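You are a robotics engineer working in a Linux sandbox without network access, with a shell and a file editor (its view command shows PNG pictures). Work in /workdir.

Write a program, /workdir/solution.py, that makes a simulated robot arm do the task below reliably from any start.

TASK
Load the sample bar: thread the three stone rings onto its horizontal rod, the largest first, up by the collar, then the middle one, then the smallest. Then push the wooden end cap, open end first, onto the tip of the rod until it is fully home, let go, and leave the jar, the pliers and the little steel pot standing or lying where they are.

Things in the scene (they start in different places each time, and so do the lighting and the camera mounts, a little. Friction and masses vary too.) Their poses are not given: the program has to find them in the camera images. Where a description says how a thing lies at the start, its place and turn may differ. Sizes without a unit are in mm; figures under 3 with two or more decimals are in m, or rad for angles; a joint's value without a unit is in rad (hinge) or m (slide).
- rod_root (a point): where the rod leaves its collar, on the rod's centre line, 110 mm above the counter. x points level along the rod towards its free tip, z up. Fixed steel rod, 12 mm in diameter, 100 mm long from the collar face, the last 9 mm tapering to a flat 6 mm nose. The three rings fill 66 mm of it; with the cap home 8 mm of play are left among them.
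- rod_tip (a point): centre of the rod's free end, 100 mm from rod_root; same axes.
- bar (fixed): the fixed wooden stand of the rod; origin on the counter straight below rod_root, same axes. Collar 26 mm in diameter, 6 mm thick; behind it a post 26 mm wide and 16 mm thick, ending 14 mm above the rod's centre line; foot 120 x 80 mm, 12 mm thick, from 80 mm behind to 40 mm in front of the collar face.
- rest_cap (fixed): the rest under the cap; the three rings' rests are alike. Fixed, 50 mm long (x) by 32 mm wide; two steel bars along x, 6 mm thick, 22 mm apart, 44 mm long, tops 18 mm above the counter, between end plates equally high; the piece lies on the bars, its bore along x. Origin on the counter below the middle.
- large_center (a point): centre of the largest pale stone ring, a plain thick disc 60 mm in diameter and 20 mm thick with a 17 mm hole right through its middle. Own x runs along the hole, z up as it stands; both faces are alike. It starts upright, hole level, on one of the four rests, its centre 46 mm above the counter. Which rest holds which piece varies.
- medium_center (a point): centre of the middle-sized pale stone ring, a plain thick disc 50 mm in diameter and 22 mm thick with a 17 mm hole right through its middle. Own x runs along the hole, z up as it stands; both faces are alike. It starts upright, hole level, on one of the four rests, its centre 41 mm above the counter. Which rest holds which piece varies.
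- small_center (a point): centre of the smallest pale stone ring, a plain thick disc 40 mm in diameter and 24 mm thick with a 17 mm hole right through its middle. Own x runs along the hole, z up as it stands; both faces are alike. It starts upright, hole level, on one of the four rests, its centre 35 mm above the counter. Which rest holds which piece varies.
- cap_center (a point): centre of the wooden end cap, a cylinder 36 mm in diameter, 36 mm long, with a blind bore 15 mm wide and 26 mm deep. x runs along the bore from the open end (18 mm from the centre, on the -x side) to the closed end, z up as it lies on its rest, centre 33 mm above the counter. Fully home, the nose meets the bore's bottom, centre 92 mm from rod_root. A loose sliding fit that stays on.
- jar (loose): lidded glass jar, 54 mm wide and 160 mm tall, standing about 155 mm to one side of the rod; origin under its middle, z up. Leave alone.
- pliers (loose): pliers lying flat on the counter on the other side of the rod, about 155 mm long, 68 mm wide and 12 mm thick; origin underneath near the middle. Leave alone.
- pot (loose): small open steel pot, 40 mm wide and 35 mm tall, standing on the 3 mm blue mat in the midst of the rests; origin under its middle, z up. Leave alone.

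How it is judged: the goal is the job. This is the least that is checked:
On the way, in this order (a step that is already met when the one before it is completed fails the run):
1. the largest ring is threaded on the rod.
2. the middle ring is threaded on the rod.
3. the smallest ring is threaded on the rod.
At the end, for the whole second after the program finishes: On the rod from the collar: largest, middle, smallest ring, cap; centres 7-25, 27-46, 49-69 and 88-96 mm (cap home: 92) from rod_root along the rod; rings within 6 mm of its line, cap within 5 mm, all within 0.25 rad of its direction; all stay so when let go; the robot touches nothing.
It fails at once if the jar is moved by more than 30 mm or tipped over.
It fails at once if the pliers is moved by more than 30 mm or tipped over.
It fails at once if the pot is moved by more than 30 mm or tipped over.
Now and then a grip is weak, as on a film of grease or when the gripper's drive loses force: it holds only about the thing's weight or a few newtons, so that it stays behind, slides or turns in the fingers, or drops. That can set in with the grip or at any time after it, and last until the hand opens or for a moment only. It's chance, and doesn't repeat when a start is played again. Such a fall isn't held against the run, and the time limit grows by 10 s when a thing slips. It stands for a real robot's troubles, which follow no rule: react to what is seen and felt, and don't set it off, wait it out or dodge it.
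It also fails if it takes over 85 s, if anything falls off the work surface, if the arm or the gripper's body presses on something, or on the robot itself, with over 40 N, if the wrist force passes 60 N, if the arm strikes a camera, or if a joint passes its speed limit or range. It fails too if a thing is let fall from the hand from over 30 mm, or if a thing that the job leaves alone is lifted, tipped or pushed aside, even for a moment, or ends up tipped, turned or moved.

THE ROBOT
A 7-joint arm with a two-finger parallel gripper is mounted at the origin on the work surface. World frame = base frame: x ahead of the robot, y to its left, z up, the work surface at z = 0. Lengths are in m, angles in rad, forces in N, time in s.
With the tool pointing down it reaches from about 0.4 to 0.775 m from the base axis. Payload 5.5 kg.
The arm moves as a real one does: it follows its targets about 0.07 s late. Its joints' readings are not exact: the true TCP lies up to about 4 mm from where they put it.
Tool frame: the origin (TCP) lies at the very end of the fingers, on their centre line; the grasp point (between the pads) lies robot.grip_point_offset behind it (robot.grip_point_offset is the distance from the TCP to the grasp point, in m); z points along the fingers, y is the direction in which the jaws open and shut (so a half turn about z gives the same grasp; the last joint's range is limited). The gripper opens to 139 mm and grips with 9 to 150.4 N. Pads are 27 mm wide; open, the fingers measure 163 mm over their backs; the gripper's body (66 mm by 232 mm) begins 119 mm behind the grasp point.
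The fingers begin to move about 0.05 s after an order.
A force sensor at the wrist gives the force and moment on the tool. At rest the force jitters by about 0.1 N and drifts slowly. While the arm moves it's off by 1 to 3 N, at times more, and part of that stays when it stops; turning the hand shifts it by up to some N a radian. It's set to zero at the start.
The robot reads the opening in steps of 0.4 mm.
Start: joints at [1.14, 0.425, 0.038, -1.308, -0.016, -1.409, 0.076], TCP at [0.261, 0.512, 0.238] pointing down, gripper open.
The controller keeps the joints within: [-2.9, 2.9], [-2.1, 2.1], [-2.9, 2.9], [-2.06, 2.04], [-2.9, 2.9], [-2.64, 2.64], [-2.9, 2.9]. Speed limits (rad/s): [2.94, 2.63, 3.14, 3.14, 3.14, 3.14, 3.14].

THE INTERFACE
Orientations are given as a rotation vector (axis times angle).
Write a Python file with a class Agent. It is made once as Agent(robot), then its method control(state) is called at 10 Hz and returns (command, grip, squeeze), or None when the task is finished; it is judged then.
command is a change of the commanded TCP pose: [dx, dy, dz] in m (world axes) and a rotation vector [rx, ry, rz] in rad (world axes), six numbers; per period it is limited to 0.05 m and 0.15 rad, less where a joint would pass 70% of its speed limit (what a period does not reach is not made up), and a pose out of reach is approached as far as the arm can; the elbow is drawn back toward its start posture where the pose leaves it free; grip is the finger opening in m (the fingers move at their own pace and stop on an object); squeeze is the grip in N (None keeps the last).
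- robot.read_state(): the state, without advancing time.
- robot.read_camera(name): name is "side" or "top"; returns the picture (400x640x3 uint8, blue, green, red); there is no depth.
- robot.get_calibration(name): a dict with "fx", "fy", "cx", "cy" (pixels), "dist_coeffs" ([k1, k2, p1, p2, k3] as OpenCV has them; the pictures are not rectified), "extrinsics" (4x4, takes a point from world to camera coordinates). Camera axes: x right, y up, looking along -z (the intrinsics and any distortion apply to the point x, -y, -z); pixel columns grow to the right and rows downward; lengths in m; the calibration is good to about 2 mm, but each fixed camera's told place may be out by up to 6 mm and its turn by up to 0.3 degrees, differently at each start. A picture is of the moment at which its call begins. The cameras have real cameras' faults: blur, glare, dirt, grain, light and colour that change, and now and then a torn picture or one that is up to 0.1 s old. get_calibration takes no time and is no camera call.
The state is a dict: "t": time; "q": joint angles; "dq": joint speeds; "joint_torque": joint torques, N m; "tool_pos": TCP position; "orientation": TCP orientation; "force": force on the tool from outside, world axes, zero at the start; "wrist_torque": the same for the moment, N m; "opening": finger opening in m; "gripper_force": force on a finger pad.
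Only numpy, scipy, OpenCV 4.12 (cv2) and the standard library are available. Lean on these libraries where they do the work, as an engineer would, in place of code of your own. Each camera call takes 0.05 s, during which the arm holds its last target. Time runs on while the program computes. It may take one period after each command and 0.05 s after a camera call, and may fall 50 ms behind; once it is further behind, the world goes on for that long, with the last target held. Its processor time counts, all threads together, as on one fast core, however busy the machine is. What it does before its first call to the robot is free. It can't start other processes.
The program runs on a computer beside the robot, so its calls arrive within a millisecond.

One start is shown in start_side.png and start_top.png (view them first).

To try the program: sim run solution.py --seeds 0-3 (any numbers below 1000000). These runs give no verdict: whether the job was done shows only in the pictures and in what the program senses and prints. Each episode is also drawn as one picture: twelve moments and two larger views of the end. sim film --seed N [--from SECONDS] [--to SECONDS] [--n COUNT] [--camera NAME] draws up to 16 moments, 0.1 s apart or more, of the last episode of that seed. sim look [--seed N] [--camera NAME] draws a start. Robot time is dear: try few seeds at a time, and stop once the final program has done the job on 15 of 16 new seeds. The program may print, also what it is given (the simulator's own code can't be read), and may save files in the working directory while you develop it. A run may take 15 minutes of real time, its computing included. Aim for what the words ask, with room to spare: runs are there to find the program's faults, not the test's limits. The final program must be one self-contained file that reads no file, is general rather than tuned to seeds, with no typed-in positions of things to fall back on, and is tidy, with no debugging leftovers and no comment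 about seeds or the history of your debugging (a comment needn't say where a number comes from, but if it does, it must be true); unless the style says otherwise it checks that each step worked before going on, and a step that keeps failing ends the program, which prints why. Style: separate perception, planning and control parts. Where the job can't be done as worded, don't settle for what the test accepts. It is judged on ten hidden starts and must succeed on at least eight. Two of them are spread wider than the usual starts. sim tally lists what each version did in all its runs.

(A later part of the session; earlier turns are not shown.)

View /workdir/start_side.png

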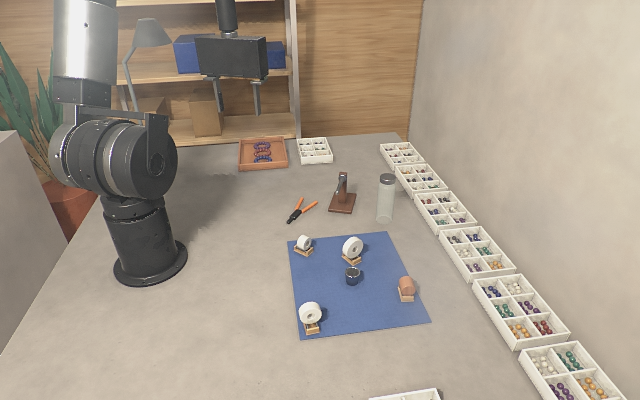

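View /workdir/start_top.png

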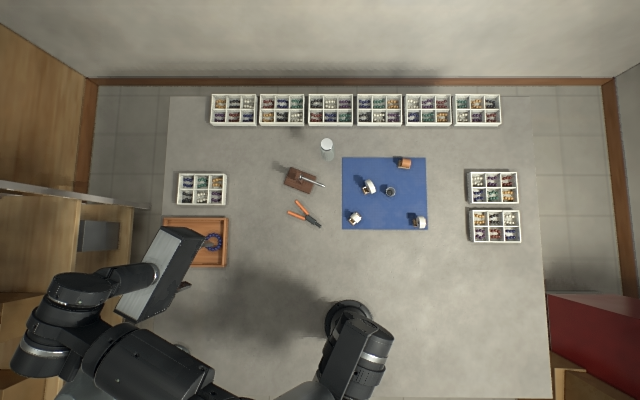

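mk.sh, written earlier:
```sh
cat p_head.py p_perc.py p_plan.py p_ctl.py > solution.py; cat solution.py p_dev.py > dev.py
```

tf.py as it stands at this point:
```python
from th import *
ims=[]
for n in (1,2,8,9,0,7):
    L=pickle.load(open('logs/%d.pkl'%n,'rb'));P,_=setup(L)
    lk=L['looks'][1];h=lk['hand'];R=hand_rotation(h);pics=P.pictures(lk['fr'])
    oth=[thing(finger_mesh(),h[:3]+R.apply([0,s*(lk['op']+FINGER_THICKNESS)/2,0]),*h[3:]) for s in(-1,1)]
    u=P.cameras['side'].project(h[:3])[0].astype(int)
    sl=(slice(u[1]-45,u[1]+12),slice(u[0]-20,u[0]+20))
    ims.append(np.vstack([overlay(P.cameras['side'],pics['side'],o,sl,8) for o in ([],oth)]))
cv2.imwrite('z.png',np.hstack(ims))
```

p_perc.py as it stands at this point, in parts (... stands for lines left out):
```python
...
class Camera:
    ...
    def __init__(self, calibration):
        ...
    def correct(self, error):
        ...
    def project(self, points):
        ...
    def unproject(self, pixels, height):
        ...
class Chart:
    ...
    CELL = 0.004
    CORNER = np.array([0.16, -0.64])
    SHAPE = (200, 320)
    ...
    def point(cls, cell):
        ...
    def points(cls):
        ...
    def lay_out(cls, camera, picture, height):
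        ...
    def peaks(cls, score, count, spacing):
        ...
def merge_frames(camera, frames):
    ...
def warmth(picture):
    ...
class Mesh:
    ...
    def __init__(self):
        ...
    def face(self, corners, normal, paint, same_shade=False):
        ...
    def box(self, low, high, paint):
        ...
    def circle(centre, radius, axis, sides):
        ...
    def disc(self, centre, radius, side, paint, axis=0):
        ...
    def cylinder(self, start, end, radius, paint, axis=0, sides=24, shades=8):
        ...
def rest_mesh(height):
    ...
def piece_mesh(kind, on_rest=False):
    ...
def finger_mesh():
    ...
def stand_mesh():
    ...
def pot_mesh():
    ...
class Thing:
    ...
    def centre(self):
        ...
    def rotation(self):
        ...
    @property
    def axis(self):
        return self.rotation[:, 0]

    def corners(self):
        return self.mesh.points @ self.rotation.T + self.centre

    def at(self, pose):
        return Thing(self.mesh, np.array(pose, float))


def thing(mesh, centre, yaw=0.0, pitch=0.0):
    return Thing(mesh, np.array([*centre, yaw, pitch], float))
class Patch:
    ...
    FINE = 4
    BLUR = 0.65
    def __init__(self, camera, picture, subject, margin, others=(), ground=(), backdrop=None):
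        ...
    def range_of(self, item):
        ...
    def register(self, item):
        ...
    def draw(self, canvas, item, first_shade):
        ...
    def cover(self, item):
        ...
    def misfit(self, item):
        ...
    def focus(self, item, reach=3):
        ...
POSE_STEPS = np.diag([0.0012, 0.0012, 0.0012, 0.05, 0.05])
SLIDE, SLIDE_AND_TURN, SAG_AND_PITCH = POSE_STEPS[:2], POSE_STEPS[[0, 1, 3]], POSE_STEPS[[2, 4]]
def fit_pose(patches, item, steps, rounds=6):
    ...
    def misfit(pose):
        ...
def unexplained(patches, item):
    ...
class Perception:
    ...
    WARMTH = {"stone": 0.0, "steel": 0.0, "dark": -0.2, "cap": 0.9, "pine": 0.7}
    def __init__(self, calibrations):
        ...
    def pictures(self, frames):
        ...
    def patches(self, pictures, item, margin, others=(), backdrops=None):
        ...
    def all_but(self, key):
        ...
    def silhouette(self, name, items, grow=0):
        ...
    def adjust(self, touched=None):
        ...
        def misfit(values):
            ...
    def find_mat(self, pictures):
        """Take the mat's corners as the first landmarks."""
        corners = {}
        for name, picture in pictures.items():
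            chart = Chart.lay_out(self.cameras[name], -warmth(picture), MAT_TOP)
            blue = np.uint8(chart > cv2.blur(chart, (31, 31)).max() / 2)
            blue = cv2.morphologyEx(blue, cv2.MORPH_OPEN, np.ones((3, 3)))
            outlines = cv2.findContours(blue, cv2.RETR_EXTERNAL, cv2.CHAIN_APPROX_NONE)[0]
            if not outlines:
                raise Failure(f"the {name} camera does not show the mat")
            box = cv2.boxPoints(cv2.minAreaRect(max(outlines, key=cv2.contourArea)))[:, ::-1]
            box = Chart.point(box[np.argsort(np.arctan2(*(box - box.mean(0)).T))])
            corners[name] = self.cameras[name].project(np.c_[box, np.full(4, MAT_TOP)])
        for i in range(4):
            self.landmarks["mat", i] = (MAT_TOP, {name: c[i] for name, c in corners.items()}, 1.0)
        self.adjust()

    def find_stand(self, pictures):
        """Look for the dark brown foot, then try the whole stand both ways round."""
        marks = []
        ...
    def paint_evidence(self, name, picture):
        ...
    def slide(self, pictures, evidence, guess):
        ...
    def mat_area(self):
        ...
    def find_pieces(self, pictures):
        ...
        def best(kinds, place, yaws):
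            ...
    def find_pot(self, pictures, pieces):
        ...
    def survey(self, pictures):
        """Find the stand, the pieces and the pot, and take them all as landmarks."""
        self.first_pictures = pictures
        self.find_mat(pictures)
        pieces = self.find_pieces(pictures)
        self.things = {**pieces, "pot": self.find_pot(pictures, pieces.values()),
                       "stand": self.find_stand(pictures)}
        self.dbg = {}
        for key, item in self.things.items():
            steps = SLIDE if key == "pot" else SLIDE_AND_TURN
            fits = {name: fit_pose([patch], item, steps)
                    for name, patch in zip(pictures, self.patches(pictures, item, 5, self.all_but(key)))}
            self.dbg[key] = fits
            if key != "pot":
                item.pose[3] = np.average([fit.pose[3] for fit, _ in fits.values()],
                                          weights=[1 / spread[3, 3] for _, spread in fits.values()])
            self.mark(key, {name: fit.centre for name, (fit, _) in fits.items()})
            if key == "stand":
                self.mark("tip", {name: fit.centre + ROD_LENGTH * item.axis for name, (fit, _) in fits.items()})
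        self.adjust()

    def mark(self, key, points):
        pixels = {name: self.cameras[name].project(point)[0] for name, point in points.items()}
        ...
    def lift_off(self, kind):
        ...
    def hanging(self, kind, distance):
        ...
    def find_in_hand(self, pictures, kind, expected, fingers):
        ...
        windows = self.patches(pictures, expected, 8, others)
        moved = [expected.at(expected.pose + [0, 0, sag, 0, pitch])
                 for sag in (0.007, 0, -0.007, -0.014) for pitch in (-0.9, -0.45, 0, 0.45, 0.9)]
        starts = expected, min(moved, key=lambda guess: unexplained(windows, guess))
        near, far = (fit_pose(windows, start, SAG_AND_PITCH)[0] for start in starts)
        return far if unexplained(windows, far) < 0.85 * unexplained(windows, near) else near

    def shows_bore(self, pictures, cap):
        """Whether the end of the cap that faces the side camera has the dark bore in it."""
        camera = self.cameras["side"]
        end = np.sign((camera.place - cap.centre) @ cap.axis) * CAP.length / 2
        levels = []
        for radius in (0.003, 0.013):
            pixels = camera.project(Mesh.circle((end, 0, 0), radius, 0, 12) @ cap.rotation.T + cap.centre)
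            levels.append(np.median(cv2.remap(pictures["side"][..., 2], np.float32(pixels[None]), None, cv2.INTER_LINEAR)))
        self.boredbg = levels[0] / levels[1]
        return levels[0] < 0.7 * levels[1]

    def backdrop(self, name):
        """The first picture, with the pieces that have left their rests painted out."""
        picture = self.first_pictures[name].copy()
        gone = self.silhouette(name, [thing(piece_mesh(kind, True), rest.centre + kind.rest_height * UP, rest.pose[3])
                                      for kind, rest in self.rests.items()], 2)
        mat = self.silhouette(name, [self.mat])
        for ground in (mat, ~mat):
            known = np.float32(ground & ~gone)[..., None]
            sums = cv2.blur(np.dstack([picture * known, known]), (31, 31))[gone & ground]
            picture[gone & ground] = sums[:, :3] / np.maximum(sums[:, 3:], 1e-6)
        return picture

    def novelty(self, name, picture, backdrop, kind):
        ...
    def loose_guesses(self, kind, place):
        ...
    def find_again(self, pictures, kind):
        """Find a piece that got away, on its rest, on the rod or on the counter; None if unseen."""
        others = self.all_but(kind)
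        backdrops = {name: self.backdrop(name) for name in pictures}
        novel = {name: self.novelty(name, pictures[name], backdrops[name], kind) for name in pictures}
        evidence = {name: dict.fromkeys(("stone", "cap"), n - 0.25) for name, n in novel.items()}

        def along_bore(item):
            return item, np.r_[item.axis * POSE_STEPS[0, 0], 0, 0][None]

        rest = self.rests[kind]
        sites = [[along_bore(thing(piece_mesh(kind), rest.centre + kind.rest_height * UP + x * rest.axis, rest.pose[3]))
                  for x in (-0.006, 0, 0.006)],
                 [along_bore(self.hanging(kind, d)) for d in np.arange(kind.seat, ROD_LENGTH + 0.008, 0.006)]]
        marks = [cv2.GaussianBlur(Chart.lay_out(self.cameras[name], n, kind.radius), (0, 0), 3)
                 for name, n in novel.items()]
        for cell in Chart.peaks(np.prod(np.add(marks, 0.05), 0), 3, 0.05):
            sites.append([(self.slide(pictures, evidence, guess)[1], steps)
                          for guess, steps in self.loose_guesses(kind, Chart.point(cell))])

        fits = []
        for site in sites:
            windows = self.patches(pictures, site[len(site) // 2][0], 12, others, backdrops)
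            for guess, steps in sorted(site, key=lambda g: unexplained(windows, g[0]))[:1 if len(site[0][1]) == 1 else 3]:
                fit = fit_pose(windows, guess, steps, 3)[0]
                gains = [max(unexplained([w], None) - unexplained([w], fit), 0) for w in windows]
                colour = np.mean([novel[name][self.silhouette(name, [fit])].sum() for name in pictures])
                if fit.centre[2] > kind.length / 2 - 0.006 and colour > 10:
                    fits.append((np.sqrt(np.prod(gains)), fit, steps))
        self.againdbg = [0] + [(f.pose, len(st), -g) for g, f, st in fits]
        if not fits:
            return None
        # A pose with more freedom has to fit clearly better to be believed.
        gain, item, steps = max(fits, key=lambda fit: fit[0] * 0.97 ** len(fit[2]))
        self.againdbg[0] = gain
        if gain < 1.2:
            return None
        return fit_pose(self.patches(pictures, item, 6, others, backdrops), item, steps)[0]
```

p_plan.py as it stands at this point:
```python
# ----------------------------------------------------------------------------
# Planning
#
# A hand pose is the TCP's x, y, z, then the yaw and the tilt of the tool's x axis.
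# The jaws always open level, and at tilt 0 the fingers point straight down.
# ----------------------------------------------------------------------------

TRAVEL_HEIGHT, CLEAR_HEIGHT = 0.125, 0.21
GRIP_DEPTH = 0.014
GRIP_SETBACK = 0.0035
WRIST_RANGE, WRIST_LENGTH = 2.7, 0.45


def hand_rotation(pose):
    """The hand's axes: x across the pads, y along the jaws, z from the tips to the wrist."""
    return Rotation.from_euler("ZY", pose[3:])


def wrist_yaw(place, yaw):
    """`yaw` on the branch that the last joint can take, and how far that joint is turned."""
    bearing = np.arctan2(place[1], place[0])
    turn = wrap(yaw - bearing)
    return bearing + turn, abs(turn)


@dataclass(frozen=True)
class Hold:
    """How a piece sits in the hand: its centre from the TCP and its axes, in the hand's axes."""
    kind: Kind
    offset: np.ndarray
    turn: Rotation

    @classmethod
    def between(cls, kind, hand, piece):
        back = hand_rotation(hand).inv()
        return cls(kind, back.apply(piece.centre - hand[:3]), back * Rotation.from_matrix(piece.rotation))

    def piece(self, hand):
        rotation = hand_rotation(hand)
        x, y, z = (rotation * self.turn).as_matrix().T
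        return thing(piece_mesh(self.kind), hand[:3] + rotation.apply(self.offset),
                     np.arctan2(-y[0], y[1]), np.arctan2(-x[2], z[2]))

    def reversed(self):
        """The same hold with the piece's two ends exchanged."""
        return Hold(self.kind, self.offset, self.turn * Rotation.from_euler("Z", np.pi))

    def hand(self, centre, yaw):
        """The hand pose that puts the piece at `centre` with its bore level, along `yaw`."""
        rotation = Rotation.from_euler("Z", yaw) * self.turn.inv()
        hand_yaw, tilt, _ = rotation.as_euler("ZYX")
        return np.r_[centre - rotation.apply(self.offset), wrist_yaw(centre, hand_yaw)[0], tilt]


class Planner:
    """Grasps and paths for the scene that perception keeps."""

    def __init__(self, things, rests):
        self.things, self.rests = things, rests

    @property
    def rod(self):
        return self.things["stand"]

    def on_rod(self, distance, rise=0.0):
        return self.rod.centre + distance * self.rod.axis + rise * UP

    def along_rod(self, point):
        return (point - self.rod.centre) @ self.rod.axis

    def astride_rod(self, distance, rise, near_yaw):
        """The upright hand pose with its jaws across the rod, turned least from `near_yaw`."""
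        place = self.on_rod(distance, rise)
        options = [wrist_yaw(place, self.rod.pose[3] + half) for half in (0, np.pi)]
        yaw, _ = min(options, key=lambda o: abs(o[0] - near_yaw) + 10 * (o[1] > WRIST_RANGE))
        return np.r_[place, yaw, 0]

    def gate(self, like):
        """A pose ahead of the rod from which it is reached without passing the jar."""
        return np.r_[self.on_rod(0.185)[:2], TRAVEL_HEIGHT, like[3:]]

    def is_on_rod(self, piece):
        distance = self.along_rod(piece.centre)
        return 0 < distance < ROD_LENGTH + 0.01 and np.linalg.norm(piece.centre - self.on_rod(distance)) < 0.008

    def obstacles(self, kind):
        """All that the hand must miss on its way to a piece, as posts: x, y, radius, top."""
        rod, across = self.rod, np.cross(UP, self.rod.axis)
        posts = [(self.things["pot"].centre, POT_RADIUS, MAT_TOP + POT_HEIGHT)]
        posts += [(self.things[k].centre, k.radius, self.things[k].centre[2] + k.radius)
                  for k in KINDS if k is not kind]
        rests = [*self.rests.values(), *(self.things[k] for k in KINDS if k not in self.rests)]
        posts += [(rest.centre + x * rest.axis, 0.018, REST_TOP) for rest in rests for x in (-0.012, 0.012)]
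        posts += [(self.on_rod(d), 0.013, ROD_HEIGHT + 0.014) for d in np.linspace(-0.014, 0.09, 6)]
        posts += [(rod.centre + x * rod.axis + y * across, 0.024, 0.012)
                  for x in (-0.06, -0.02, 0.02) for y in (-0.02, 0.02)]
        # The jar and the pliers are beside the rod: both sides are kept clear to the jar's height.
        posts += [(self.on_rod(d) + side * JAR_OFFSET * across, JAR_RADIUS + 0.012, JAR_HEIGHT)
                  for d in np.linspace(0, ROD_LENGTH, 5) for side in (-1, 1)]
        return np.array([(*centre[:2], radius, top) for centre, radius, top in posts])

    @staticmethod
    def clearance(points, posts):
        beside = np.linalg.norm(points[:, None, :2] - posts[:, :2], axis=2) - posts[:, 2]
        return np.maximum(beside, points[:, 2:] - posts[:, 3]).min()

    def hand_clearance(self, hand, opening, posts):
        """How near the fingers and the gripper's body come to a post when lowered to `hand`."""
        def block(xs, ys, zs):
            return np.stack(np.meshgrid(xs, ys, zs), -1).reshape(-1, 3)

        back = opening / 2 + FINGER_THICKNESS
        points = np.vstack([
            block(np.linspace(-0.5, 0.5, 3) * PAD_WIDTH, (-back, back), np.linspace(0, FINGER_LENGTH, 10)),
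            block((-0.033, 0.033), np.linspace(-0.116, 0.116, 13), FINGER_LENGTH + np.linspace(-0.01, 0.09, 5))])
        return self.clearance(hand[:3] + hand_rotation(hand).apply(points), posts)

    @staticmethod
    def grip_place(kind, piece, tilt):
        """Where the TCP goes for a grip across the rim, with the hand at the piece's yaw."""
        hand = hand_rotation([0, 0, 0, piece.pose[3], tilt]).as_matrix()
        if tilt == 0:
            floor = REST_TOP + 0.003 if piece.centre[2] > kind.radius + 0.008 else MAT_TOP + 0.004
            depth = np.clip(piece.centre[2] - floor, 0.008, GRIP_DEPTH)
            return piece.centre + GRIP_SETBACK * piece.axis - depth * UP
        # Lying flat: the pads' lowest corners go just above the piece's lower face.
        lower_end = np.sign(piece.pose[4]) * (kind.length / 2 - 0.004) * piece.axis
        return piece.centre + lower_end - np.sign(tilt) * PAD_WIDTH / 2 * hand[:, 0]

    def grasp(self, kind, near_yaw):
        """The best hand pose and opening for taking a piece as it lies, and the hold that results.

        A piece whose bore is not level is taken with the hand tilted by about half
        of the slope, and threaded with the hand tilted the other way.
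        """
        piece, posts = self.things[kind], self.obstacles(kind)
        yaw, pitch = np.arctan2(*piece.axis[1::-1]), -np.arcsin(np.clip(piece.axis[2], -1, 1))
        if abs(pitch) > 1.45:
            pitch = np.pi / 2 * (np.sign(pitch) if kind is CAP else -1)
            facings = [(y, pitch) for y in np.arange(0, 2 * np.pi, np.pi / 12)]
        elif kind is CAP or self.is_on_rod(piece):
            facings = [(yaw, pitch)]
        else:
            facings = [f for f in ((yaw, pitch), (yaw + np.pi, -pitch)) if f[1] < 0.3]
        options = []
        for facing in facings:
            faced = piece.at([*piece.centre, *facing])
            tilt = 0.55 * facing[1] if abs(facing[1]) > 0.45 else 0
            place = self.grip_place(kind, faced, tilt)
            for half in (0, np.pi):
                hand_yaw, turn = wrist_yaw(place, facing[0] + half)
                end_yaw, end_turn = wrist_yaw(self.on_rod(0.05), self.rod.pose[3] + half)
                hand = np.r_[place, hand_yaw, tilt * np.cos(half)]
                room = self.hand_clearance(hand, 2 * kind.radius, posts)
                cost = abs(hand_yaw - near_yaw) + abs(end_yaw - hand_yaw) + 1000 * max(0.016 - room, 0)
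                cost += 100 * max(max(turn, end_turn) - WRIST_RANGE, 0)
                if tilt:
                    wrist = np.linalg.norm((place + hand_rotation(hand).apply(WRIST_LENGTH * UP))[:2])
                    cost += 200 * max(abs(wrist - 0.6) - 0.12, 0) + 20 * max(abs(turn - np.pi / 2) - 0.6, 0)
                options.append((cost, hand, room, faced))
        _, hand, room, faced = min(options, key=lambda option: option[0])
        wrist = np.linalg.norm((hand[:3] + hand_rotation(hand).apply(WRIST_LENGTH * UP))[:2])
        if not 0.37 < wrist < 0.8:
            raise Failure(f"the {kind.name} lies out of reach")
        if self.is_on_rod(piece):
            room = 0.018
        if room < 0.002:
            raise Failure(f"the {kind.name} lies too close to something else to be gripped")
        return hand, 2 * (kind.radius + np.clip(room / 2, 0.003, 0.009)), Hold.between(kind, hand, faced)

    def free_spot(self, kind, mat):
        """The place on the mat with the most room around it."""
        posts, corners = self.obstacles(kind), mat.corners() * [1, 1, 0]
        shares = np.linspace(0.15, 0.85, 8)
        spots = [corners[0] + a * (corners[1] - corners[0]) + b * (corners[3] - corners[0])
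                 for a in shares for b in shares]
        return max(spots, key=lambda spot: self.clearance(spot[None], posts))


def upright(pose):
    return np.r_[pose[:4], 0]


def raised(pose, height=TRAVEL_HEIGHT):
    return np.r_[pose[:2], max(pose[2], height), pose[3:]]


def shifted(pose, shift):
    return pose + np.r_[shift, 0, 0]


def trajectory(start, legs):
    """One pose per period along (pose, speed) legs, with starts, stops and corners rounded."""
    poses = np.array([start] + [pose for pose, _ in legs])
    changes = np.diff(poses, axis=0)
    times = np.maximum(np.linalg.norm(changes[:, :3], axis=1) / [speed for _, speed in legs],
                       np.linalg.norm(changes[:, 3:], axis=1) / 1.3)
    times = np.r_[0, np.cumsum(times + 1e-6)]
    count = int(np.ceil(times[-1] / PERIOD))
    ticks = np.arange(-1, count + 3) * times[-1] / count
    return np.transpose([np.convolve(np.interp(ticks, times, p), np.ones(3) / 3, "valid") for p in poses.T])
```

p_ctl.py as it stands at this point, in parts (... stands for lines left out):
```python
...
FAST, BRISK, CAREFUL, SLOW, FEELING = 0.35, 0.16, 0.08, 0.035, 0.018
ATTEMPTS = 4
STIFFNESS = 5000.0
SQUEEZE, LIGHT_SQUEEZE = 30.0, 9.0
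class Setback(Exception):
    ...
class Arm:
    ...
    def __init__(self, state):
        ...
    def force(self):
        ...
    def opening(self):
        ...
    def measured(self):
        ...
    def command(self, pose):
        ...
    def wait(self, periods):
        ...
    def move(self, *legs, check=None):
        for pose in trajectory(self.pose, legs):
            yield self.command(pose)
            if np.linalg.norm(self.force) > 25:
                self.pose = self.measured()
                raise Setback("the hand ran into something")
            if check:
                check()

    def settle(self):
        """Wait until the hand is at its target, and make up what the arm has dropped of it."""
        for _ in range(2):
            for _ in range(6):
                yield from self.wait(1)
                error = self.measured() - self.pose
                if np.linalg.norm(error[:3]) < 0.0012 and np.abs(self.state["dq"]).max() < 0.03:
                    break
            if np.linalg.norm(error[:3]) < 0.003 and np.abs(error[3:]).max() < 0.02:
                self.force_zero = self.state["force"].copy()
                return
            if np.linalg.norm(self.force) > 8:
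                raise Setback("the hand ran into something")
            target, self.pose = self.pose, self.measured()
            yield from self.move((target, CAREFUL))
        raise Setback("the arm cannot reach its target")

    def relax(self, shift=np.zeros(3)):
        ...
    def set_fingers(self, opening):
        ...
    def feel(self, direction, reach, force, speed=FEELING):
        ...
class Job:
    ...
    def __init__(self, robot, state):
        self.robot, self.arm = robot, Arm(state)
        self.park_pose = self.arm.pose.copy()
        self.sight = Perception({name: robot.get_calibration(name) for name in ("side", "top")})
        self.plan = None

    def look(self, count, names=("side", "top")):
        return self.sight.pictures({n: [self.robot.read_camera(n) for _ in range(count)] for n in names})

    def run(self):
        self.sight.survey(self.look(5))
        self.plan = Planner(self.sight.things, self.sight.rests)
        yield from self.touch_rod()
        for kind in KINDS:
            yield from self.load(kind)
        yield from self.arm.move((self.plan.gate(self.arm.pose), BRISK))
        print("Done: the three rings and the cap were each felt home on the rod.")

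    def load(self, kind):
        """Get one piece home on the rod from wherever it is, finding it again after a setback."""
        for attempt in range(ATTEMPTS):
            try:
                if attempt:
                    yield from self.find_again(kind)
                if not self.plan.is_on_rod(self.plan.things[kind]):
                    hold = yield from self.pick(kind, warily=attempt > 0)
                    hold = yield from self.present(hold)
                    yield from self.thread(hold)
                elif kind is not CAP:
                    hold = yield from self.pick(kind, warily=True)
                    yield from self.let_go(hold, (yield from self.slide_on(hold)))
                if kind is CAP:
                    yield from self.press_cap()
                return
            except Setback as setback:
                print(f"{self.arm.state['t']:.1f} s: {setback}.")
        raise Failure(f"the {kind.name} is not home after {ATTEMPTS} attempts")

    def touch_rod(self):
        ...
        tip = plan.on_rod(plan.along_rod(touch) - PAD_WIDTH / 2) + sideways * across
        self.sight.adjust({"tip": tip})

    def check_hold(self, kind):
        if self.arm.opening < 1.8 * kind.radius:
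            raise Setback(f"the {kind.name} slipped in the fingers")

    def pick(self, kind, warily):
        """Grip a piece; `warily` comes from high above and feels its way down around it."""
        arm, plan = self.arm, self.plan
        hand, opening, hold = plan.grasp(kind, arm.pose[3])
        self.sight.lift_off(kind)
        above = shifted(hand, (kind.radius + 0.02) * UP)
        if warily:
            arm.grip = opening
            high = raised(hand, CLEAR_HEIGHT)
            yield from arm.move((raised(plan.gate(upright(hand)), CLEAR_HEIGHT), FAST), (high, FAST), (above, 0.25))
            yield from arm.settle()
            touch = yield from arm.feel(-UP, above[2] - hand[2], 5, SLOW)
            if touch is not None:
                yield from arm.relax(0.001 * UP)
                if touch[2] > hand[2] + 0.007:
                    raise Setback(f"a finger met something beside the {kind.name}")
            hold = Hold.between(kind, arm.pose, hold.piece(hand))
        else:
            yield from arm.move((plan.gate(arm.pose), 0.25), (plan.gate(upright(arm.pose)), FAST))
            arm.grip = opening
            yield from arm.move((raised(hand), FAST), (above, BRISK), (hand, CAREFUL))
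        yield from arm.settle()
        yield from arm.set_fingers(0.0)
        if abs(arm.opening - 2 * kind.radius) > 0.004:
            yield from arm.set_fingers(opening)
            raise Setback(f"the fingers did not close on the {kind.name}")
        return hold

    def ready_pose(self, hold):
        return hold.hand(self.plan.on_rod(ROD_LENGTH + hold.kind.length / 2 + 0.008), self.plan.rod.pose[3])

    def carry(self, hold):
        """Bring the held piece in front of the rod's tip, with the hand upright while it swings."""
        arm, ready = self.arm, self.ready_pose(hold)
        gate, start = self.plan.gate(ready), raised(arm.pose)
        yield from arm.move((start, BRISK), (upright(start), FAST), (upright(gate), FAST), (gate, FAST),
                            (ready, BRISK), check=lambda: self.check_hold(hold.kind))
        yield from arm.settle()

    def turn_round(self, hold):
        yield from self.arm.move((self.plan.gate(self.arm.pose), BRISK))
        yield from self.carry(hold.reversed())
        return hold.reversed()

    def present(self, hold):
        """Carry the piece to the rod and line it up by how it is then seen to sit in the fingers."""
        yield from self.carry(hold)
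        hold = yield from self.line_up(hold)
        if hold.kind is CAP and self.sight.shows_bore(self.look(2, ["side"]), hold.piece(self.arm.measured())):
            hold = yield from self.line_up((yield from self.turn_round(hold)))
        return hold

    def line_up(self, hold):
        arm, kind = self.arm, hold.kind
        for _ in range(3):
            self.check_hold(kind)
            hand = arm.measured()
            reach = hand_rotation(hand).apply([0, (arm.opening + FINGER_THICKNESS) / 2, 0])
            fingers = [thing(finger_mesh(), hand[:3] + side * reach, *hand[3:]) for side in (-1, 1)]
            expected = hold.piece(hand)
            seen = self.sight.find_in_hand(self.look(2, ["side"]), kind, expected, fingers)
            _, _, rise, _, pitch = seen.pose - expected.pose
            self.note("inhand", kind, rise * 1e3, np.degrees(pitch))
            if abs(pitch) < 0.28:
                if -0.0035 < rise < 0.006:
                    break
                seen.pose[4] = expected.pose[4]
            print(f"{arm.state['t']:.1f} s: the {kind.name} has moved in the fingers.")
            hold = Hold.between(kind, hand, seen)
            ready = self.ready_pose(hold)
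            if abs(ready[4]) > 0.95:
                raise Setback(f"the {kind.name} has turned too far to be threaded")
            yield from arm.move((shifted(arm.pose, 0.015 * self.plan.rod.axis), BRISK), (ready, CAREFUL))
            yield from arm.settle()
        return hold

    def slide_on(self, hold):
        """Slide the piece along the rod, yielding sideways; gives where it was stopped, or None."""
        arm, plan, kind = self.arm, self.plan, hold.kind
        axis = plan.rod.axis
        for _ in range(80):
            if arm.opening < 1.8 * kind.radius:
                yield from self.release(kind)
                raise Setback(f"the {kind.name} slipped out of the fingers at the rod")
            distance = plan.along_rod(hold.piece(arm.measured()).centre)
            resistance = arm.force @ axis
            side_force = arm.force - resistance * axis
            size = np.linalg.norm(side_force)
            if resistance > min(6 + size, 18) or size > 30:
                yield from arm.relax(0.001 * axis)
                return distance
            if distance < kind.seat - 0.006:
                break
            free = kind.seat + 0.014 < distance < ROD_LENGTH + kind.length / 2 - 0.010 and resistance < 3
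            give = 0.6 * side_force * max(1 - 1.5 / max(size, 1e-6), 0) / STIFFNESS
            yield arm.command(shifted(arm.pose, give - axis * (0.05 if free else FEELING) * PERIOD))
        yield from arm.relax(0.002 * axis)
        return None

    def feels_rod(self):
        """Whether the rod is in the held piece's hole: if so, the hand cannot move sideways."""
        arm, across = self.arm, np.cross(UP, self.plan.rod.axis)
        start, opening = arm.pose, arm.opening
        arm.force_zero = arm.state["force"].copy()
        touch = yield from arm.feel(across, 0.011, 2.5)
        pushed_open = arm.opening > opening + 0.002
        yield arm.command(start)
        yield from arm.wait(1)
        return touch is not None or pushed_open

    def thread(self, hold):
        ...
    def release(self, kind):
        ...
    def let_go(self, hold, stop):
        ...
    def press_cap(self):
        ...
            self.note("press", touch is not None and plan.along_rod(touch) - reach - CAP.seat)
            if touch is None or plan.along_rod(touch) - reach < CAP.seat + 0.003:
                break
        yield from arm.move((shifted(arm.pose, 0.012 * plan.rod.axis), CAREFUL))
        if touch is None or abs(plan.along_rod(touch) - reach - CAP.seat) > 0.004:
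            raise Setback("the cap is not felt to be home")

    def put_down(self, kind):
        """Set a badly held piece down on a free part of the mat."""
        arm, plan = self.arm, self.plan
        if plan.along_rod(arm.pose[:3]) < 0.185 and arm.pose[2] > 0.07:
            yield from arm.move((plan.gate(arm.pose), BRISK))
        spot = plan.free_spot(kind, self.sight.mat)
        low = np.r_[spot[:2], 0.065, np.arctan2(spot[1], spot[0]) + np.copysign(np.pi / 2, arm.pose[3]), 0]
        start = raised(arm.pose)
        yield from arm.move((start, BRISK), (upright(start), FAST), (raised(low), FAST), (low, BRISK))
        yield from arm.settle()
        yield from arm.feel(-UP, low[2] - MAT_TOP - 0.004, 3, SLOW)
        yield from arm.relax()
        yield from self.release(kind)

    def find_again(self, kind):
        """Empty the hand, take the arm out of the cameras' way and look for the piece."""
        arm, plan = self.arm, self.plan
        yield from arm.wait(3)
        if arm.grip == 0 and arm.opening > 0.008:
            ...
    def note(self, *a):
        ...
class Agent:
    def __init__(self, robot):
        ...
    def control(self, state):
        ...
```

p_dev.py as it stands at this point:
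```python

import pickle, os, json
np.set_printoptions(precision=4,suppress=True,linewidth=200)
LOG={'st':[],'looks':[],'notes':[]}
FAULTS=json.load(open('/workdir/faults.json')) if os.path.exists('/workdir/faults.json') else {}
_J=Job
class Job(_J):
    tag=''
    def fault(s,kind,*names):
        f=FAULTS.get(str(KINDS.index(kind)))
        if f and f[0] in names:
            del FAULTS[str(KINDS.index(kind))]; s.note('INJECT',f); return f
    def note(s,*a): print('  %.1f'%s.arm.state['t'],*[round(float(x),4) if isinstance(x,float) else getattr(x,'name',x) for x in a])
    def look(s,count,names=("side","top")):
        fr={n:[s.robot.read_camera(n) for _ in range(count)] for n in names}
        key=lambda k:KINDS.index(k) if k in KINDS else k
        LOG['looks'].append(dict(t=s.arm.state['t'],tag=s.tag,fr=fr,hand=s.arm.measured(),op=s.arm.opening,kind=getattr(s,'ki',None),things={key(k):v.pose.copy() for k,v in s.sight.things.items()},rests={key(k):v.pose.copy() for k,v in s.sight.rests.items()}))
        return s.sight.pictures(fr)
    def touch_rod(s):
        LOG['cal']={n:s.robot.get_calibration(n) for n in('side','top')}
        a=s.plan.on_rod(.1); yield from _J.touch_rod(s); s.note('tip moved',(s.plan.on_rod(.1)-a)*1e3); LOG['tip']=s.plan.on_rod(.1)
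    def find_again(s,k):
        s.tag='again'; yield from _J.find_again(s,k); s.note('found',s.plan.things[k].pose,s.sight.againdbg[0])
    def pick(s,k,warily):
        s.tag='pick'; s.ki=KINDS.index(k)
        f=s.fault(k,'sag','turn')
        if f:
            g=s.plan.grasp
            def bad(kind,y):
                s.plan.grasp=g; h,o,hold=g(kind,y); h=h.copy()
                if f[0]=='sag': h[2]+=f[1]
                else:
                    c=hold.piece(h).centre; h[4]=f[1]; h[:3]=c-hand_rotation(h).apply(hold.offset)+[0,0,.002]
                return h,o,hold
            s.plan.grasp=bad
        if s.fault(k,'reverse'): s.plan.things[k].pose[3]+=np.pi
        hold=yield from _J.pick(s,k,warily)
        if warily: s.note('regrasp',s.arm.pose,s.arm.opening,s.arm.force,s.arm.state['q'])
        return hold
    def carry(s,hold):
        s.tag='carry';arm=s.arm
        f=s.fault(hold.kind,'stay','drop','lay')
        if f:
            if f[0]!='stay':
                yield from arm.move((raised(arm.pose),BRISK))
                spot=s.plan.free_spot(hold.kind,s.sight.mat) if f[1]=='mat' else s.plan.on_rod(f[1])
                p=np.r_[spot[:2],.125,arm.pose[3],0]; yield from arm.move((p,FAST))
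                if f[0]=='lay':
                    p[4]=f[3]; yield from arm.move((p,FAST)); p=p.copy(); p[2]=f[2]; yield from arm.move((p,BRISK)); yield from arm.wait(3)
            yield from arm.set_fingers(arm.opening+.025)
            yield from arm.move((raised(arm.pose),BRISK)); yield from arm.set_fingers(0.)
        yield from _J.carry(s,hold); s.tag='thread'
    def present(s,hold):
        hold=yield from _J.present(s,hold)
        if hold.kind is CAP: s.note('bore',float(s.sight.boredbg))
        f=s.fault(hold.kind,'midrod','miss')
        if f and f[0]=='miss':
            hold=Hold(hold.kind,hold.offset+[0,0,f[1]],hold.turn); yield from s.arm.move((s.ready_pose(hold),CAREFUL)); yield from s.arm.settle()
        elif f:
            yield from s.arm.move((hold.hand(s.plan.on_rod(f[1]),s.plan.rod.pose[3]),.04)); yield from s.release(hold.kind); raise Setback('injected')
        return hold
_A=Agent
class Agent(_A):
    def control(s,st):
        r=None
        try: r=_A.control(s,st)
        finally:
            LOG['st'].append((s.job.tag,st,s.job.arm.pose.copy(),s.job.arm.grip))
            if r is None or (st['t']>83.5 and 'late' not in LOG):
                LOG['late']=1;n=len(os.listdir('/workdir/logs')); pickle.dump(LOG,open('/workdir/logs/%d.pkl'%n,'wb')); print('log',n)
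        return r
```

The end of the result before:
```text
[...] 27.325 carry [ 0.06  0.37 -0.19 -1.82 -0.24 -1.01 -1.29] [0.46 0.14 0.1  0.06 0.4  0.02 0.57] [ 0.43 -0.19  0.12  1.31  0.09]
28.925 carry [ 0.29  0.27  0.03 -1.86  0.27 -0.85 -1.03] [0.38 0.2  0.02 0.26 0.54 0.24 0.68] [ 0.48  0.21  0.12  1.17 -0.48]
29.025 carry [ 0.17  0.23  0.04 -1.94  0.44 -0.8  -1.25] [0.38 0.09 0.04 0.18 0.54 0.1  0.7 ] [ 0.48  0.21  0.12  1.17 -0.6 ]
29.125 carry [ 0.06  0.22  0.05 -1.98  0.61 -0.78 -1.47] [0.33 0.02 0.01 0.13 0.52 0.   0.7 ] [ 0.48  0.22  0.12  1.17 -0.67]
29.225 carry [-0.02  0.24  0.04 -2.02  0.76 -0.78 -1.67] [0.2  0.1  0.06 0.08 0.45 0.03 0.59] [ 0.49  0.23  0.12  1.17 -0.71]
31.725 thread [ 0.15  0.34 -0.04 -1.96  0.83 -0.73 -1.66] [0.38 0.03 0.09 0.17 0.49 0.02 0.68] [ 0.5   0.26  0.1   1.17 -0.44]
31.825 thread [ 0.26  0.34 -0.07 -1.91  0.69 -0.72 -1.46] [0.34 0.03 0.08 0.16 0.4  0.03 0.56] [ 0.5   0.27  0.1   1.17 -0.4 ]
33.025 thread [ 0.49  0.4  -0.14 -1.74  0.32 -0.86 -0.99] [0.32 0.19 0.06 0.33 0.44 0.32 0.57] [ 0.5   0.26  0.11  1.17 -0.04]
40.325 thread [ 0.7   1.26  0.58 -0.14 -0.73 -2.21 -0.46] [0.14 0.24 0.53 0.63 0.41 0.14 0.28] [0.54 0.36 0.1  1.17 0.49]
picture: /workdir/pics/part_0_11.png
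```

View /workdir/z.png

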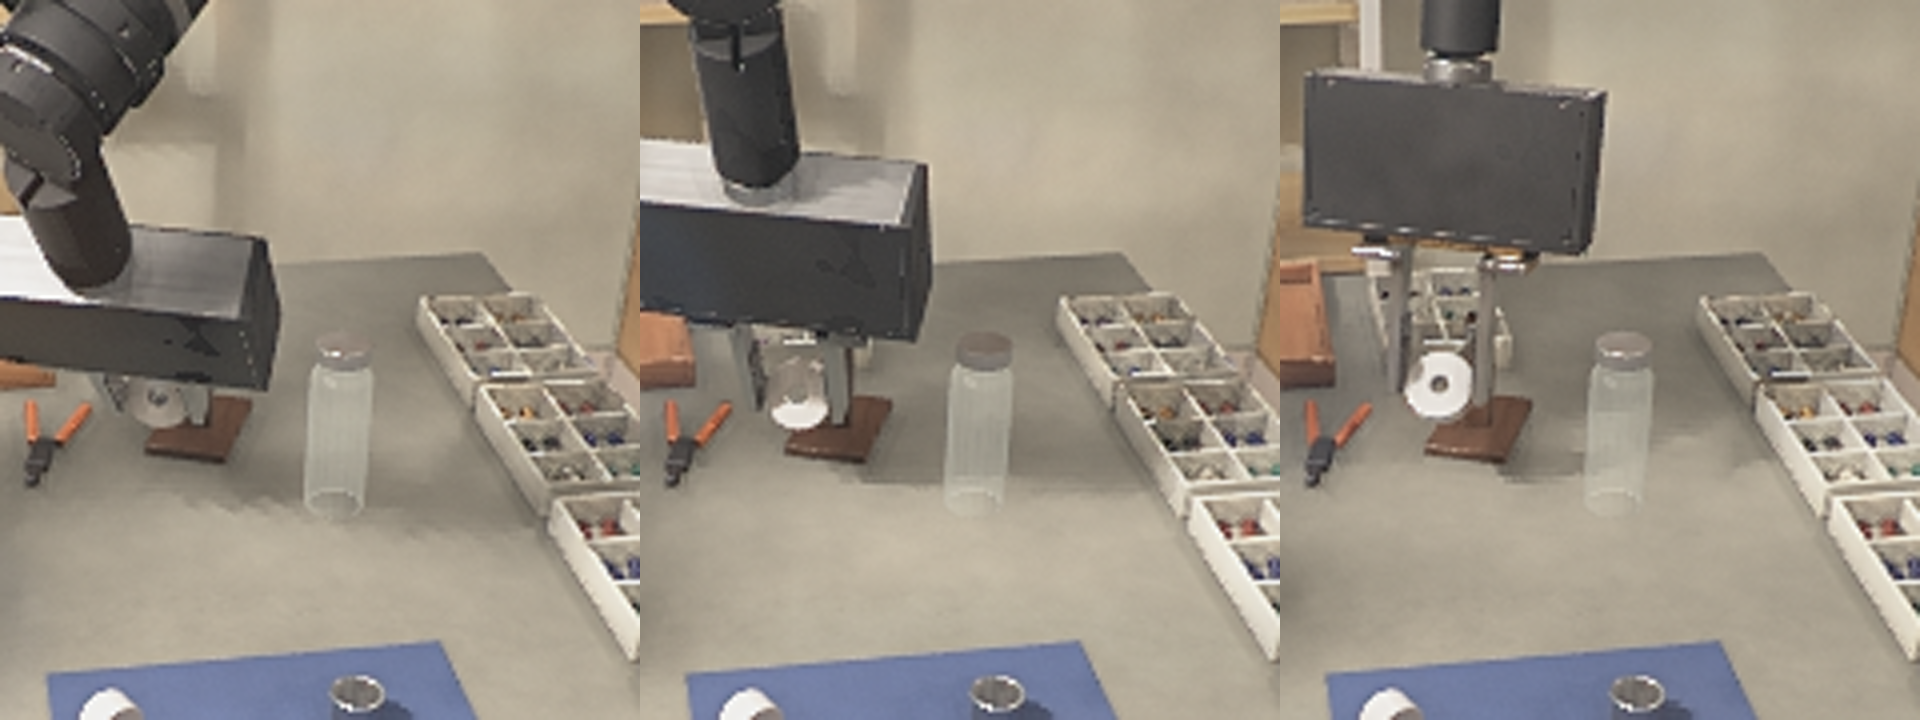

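```bash
cd /workdir; cat > fk.py <<'E'
import pickle,numpy as np
from scipy.spatial.transform import Rotation as R
np.set_printoptions(precision=4,suppress=True,linewidth=200)
S=[st for n in(10,11,12,1) for _,st,_,_ in pickle.load(open('logs/%d.pkl'%n,'rb'))['st']][::3]
q=np.array([s['q'] for s in S]);p=np.array([s['tool_pos'] for s in S]);Q=R.from_rotvec([s['orientation'] for s in S])
import itertools
best=[]
for sg in itertools.product((1,-1),repeat=6):
    sg=(1,)+sg;r=R.identity(len(q));Rs=[]
    for i,a in enumerate('zyzyzyz'): r=r*R.from_euler(a,q[:,i]*sg[i]);Rs.append(r)
    d=(r.inv()*Q);best.append(((d*d[0].inv()).magnitude().mean(),sg,Rs,d[0].as_rotvec()))
e,sg,Rs,d=min(best,key=lambda b:b[0]);print(e,sg,d)
A=np.concatenate([np.tile(np.eye(3)[:,2:],(len(q),1,1))]+[Rs[i].as_matrix()[:,:,c:c+1] for i,c in((0,0),(2,0),(2,2),(3,0),(4,2),(4,1),(5,0),(6,2))],2)
x=np.linalg.lstsq(A.reshape(-1,A.shape[2]),p.ravel(),rcond=None)[0];print(x,np.abs(A@x-p).max())
E
python3 fk.py
cat > tb.py <<'E'
exec(open('solution.py').read())
import pickle
for n in range(10):
    L=pickle.load(open('logs/%d.pkl'%n,'rb'));P=Perception(L['cal']);pics=P.pictures(L['looks'][0]['fr']);P.survey(pics);P.adjust({'tip':L['tip']})
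    lk=L['looks'][-1];P.shows_bore(P.pictures(lk['fr']),Thing(None,lk['piece']));a=P.boredbg;P.shows_bore(pics,P.things[CAP]);print(round(a,2),round(P.boredbg,2))
E
python3 tb.py; python3 - <<'E'
import pickle,sys,cv2,numpy as np
L=pickle.load(open('/workdir/logs/11.pkl','rb'))
cv2.imwrite('/workdir/z.png',np.hstack([cv2.resize(np.mean(lk['fr']['side'],0).astype('uint8')[140:220,310:390],None,fx=6,fy=6,interpolation=cv2.INTER_CUBIC) for lk in L['looks'][-3:]]))
E
```

View /workdir/z.png

```text
4.2329489168376604e-16 (1, 1, 1, -1, 1, -1, 1) [-0.      0.      3.1416]
[ 0.3351  0.0193  0.0037  0.4757  0.027   0.3769 -0.0381  0.0131  0.4428] 0.038738351762122036
1.01 1.06
1.01 0.97
1.0 1.01
1.03 1.11
1.01 1.0
1.04 1.07
1.0 1.0
0.98 0.98
1.04 1.01
1.0 1.04
```

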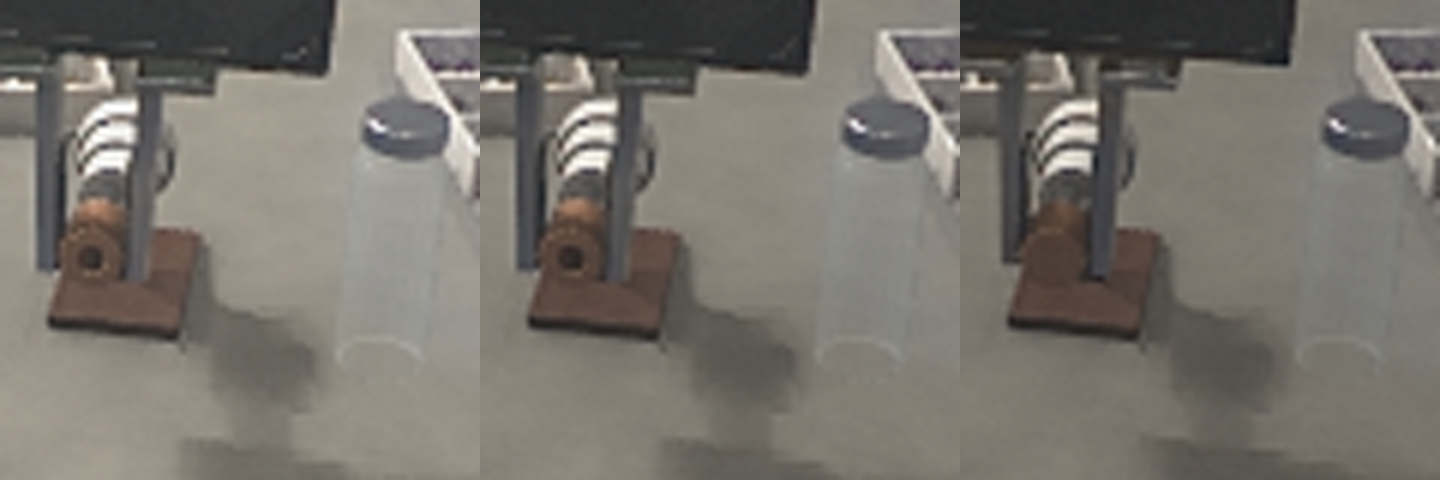

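```bash
cd /workdir; python3 - <<'E'
s=open('p_perc.py').read()
a=s.index('    def shows_bore');b=s.index('    def backdrop')
s=s[:a]+'''    def cap_is_reversed(self, pictures, cap):
        """Whether the end that faces the side camera, dark bore or plain wood, belies the cap's pose."""
        camera = self.cameras["side"]
        facing = (camera.place - cap.centre) @ cap.axis / np.linalg.norm(camera.place - cap.centre)
        if abs(facing) < 0.35:
            return False
        levels = []
        for radius in (0.003, 0.013):
            circle = Mesh.circle((np.sign(facing) * CAP.length / 2, 0, 0), radius, 0, 12)
            pixels = np.float32(camera.project(circle @ cap.rotation.T + cap.centre))
            levels.append(np.median(cv2.remap(pictures["side"][..., 2], pixels[None], None, cv2.INTER_LINEAR)))
        self.boredbg = levels[0] / levels[1]
        return (levels[0] < 0.8 * levels[1]) == (facing > 0)

'''+s[b:]
s=s.replace('''    def at(self, pose):''','''    def reversed(self):
        return self.at([*self.centre, self.pose[3] + np.pi, -self.pose[4]])

    def at(self, pose):''')
s=s.replace('''        self.adjust()

    def mark(''','''        self.adjust()
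        if self.cap_is_reversed(pictures, self.things[CAP]):
            self.things[CAP] = self.things[CAP].reversed()

    def mark(''')
s=s.replace('''        return fit_pose(self.patches(pictures, item, 6, others, backdrops), item, steps)[0]
''','''        item = fit_pose(self.patches(pictures, item, 6, others, backdrops), item, steps)[0]
        return item.reversed() if kind is CAP and self.cap_is_reversed(pictures, item) else item
''')
open('p_perc.py','w').write(s)

s=open('p_plan.py').read()
s=s.replace("WRIST_RANGE, WRIST_LENGTH = 2.7, 0.45","WRIST_RANGE, WRIST_LENGTH, SHOULDER_HEIGHT = 2.7, 0.443, 0.335")
s=s.replace('''@dataclass(frozen=True)
class Hold''','''def overreach(pose):
    """How far the wrist would be outside the elbow's comfortable range; negative inside it."""
    wrist = pose[:3] + hand_rotation(pose).apply(WRIST_LENGTH * UP)
    span = np.linalg.norm(wrist - SHOULDER_HEIGHT * UP)
    return max(0.42 - span, span - 0.81)


@dataclass(frozen=True)
class Hold''')
s=s.replace('''                    wrist = np.linalg.norm((place + hand_rotation(hand).apply(WRIST_LENGTH * UP))[:2])
                    cost += 200 * max(abs(wrist - 0.6) - 0.12, 0) + 20''','''                    cost += 300 * max(overreach(hand) + 0.04, 0) + 20''')
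s=s.replace('''        wrist = np.linalg.norm((hand[:3] + hand_rotation(hand).apply(WRIST_LENGTH * UP))[:2])
        if not 0.37 < wrist < 0.8:
''','''        if overreach(hand) > 0.02:
''')
s=s.replace('''    times = np.maximum(np.linalg.norm(changes[:, :3], axis=1) / [speed for _, speed in legs],
                       np.linalg.norm(changes[:, 3:], axis=1) / 1.3)
''','''    times = np.maximum(np.linalg.norm(changes[:, :3], axis=1) / [speed for _, speed in legs],
                       np.linalg.norm(changes[:, 3:] / TURN_SPEEDS, axis=1))
''').replace("GRIP_DEPTH = 0.014","TURN_SPEEDS = (1.3, 0.9)\nGRIP_DEPTH = 0.014")
s=s.replace('''    def free_spot''','''    def ready_pose(self, hold):
        """The hand pose that has the held piece lined up just short of the rod's tip."""
        return hold.hand(self.on_rod(ROD_LENGTH + hold.kind.length / 2 + 0.008), self.rod.pose[3])

    def can_thread(self, hold):
        """Whether the arm can take the piece home as it is held, with the fingers clear of the rings."""
        home = hold.hand(self.on_rod(hold.kind.seat), self.rod.pose[3])
        lean = hand_rotation(home).apply(UP) @ self.rod.axis
        return overreach(home) < 0 and (-0.7 if hold.kind is CAP else -0.45) < lean < 0.75

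    def free_spot''')
open('p_plan.py','w').write(s)

s=open('p_ctl.py').read()
s=s.replace('''        for pose in trajectory(self.pose, legs):
            yield self.command(pose)
            if np.linalg.norm(self.force) > 25:''','''        limit = max(np.linalg.norm(self.state["force"]) + 10, 25)
        for pose in trajectory(self.pose, legs):
            yield self.command(pose)
            if np.linalg.norm(self.state["force"]) > limit:''')
s=s.replace("np.linalg.norm(error[:3]) < 0.003 and","np.linalg.norm(error[:3]) < 0.002 and").replace("if np.linalg.norm(self.force) > 8:",'if np.linalg.norm(self.state["force"]) > 12:')
s=s.replace('''    def ready_pose(self, hold):
        return hold.hand(self.plan.on_rod(ROD_LENGTH + hold.kind.length / 2 + 0.008), self.plan.rod.pose[3])

''','').replace("self.ready_pose(","self.plan.ready_pose(")
a=s.index('    def turn_round');b=s.index('    def slide_on')
s=s[:a]+'''    def turn_round(self, hold):
        yield from self.arm.move((self.plan.gate(self.arm.pose), BRISK))
        yield from self.carry(hold.reversed())
        return hold.reversed()

    def present(self, hold):
        """Carry the piece to the rod and line it up by how it is then seen to sit in the fingers."""
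        arm, plan, kind = self.arm, self.plan, hold.kind
        yield from self.carry(hold)
        if hand_rotation(arm.pose).apply(UP) @ plan.rod.axis > 0.5:
            return hold  # Leaning this far, the gripper hides the piece from the camera.
        pictures, hand = self.look(2, ["side"]), arm.measured()
        reach = hand_rotation(hand).apply([0, (arm.opening + FINGER_THICKNESS) / 2, 0])
        fingers = [thing(finger_mesh(), hand[:3] + side * reach, *hand[3:]) for side in (-1, 1)]
        expected = hold.piece(hand)
        seen = self.sight.find_in_hand(pictures, kind, expected, fingers)
        _, _, rise, _, pitch = seen.pose - expected.pose
        self.note("inhand", kind, rise * 1e3, np.degrees(pitch))
        is_reversed = kind is CAP and self.sight.cap_is_reversed(pictures, seen)
        if abs(pitch) < 0.3:
            seen.pose[4] = expected.pose[4]
        if abs(pitch) >= 0.3 or not -0.0035 < rise < 0.007:
            self.report(f"the {kind.name} has moved in the fingers")
            self.hold = hold = Hold.between(kind, hand, seen)
            self.check_threadable(hold)
            yield from arm.move((shifted(arm.pose, 0.015 * plan.rod.axis), BRISK), (plan.ready_pose(hold), CAREFUL))
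            yield from arm.settle()
        return (yield from self.turn_round(hold)) if is_reversed else hold

'''+s[b:]
s=s.replace('''        arm, ready = self.arm, self.plan.ready_pose(hold)
''','''        self.hold = hold
        self.check_threadable(hold)
        arm, ready = self.arm, self.plan.ready_pose(hold)
''')
s=s.replace('''    def pick(self''','''    def check_threadable(self, hold):
        if not self.plan.can_thread(hold):
            raise Setback(f"the {hold.kind.name} cannot be threaded as it is held")

    def pick(self''')
s=s.replace('''                print(f"{self.arm.state['t']:.1f} s: {setback}.")''','''                self.report(setback)''')
s=s.replace('''    def run(self):''','''    def report(self, event):
        print(f"{self.arm.state['t']:.1f} s: {event}.")

    def run(self):''')
s=s.replace("        self.plan = None\n","        self.plan = None\n        self.hold = None\n")
s=s.replace('''        start, opening = arm.pose, arm.opening
        arm.force_zero = arm.state["force"].copy()
        touch = yield from arm.feel(across, 0.011, 2.5)
''','''        start, opening = arm.pose, arm.opening
        touch = yield from arm.feel(across, 0.011, 2.5 - arm.force @ across)
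''')
a=s.index('    def put_down');b=s.index('    def find_again')
s=s[:a]+'''    def put_down(self, kind):
        """Set a badly held piece down on a free part of the mat, its bore as level as may be."""
        arm, plan = self.arm, self.plan
        if plan.along_rod(arm.pose[:3]) < 0.185 and arm.pose[2] > 0.07:
            yield from arm.move((plan.gate(arm.pose), BRISK))
        low = plan.setting_down(self.hold, self.sight.mat)
        start, end = raised(arm.pose), raised(low)
        yield from arm.move((start, BRISK), (upright(start), FAST), (upright(end), FAST), (end, FAST), (low, BRISK))
        yield from arm.settle()
        yield from arm.feel(-UP, low[2] - MAT_TOP - 0.004, 3, SLOW)
        yield from arm.relax()
        yield from self.release(kind)

'''+s[b:]
s=s.replace('''            raise Setback(f"the fingers did not close on the {kind.name}")
''','''            raise Setback(f"the fingers did not close on the {kind.name}")
        self.hold = hold
''')
open('p_ctl.py','w').write(s)
s=open('p_plan.py').read()
a=s.index('    def free_spot');b=s.index('def upright')
s=s[:a]+'''    def setting_down(self, hold, mat):
        """A hand pose just above the roomiest part of the mat, with the held piece's bore level."""
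        posts, corners = self.obstacles(hold.kind), mat.corners()
        options = []
        for a, b in np.ndindex(6, 6):
            spot = corners[0] + np.array([a + 1, b + 1]) / 7 @ (corners[[1, 3]] - corners[0])
            for side in (-1, 1):
                hand = hold.hand(spot + hold.kind.radius * UP, np.arctan2(spot[1], spot[0]) + side * np.pi / 2)
                hand[4] = np.clip(hand[4], -0.75, 0.75)
                room = self.hand_clearance(hand, 2 * hold.kind.radius + 0.018, posts)
                room = min(room, self.clearance(spot[None], posts) - hold.kind.radius)
                options.append((room - 10 * max(overreach(hand) + 0.02, 0), hand))
        return raised(max(options, key=lambda option: option[0])[1], 0.06)


'''+s[b:]
open('p_plan.py','w').write(s)
s=open('p_dev.py').read()
s=s.replace("s.plan.free_spot(hold.kind,s.sight.mat)","s.plan.setting_down(hold,s.sight.mat)").replace("s.ready_pose","s.plan.ready_pose")
open('p_dev.py','w').write(s)
E
sh mk.sh;  echo '{"0":["lay","mat",0.03,0.8],"2":["turn",0.45],"1":["miss",0.007]}' > faults.json; sim run dev.py --seeds 11-11; echo '{"1":["drop",0.17],"3":["drop",0.2]}' > faults.json; sim run dev.py --seeds 12-12
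```

```text
seed 11: ran (91.44 s, 2.84 s of it while the program computed)
  peaks (forces smoothed over 0.04 s; joint_speed as a share of its limit): {'wrist_N': 52.81, 'joint_speed': 0.75}
  printed:
      6.9 tip moved [-1.4359  2.259   0.    ]
      10.4 INJECT ['lay', 'mat', 0.03, 0.8]
    15.7 s: the large ring slipped in the fingers.
      20.2 found [ 0.4332 -0.1589  0.0131  0.     -1.5708] 51.7965
      27.1 regrasp [ 0.4332 -0.1676  0.0174  1.5708  0.8639] 0.0587 [ 0.0269 -0.4331 -0.58  ] [ 0.6803  0.8775 -0.3536 -2.0335 -0.7457 -0.8021 -0.5008]
      34.9 stop large ring 0.0127 [ 0.0011 -0.001  -0.0005]
      42.4 inhand middle ring 3.3974 -0.0333
      42.4 INJECT ['miss', 0.007]
      43.6 stop middle ring 0.1127 [-0.001  -0.0004 -0.0014]
      47.1 stop middle ring 0.0337 [-0.0007 -0.0003  0.0041]
      47.8 INJECT ['turn', 0.45]
      55.2 inhand small ring 2.322 29.5644
    55.2 s: the small ring has moved in the fingers.
    55.2 s: the small ring cannot be threaded as it is held.
      65.7 found [ 0.4297 -0.1768  0.0229 -2.0072  0.    ] 22.1098
      72.0 regrasp [ 0.4282 -0.18    0.0089  1.1344  0.    ] 0.0398 [-0.1021  0.1121 -0.9139] [-0.1764  0.5205 -0.1919 -1.8826  0.1394 -0.7566 -1.5801]
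      74.7 inhand small ring 3.095 2.5057
      77.4 stop small ring 0.0558 [-0.0012 -0.0006 -0.0015]
    log 13
      84.5 inhand cap 3.2079 -6.8829
      84.5 bore 1.0091
      86.6 stop cap 0.0945 [-0.0007 -0.0002 -0.0015]
      89.1 press 0.0016
    Done: the three rings and the cap were each felt home on the rod.
    log 14
seed 11 drawn, picture: /workdir/pics/film_28_11.png
1 run
seed 12: ran (80.46 s, 3.06 s of it while the program computed)
  peaks (forces smoothed over 0.04 s; joint_speed as a share of its limit): {'wrist_N': 20.32, 'joint_speed': 0.48}
  printed:
      6.5 tip moved [-0.1846 -2.8357  0.    ]
      11.5 inhand large ring 2.1875 7.9545
      15.0 stop large ring 0.0117 [-0.0007 -0.0003 -0.0006]
      18.7 INJECT ['drop', 0.17]
    21.5 s: the middle ring slipped in the fingers.
      24.6 found [ 0.3918  0.0072  0.014   0.     -1.5708] 53.5449
      31.9 regrasp [ 0.3918  0.016   0.0173  1.5708 -0.8639] 0.0496 [ 0.0898  0.0886 -0.018 ] [-0.7032  0.7771  0.0828 -1.7979  0.6476 -1.2341 -2.6329]
    31.9 s: the middle ring cannot be threaded as it is held.
      46.3 found [ 0.641  -0.2768  0.027  -1.9603  0.    ] 56.0788
      53.4 regrasp [ 0.6397 -0.2801  0.013   1.1813  0.    ] 0.05 [-0.4077  0.1516 -0.8714] [-0.3885  0.846   0.0554 -1.1848 -0.0461 -1.1122 -1.5125]
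      56.6 inhand middle ring 1.5665 0.2888
      59.7 stop middle ring 0.0334 [-0.001  -0.0008 -0.0007]
      65.7 inhand small ring 2.5277 -1.8033
      68.5 stop small ring 0.0558 [-0.001  -0.0003 -0.0008]
      72.2 INJECT ['drop', 0.2]
    75.1 s: the cap slipped in the fingers.
      78.1 found [ 0.403   0.183   0.0124 -1.5451  0.    ] 9.1516
    Stopped: the cap lies too close to something else to be gripped.
    log 15
seed 12 drawn, picture: /workdir/pics/film_29_12.png
1 run
```

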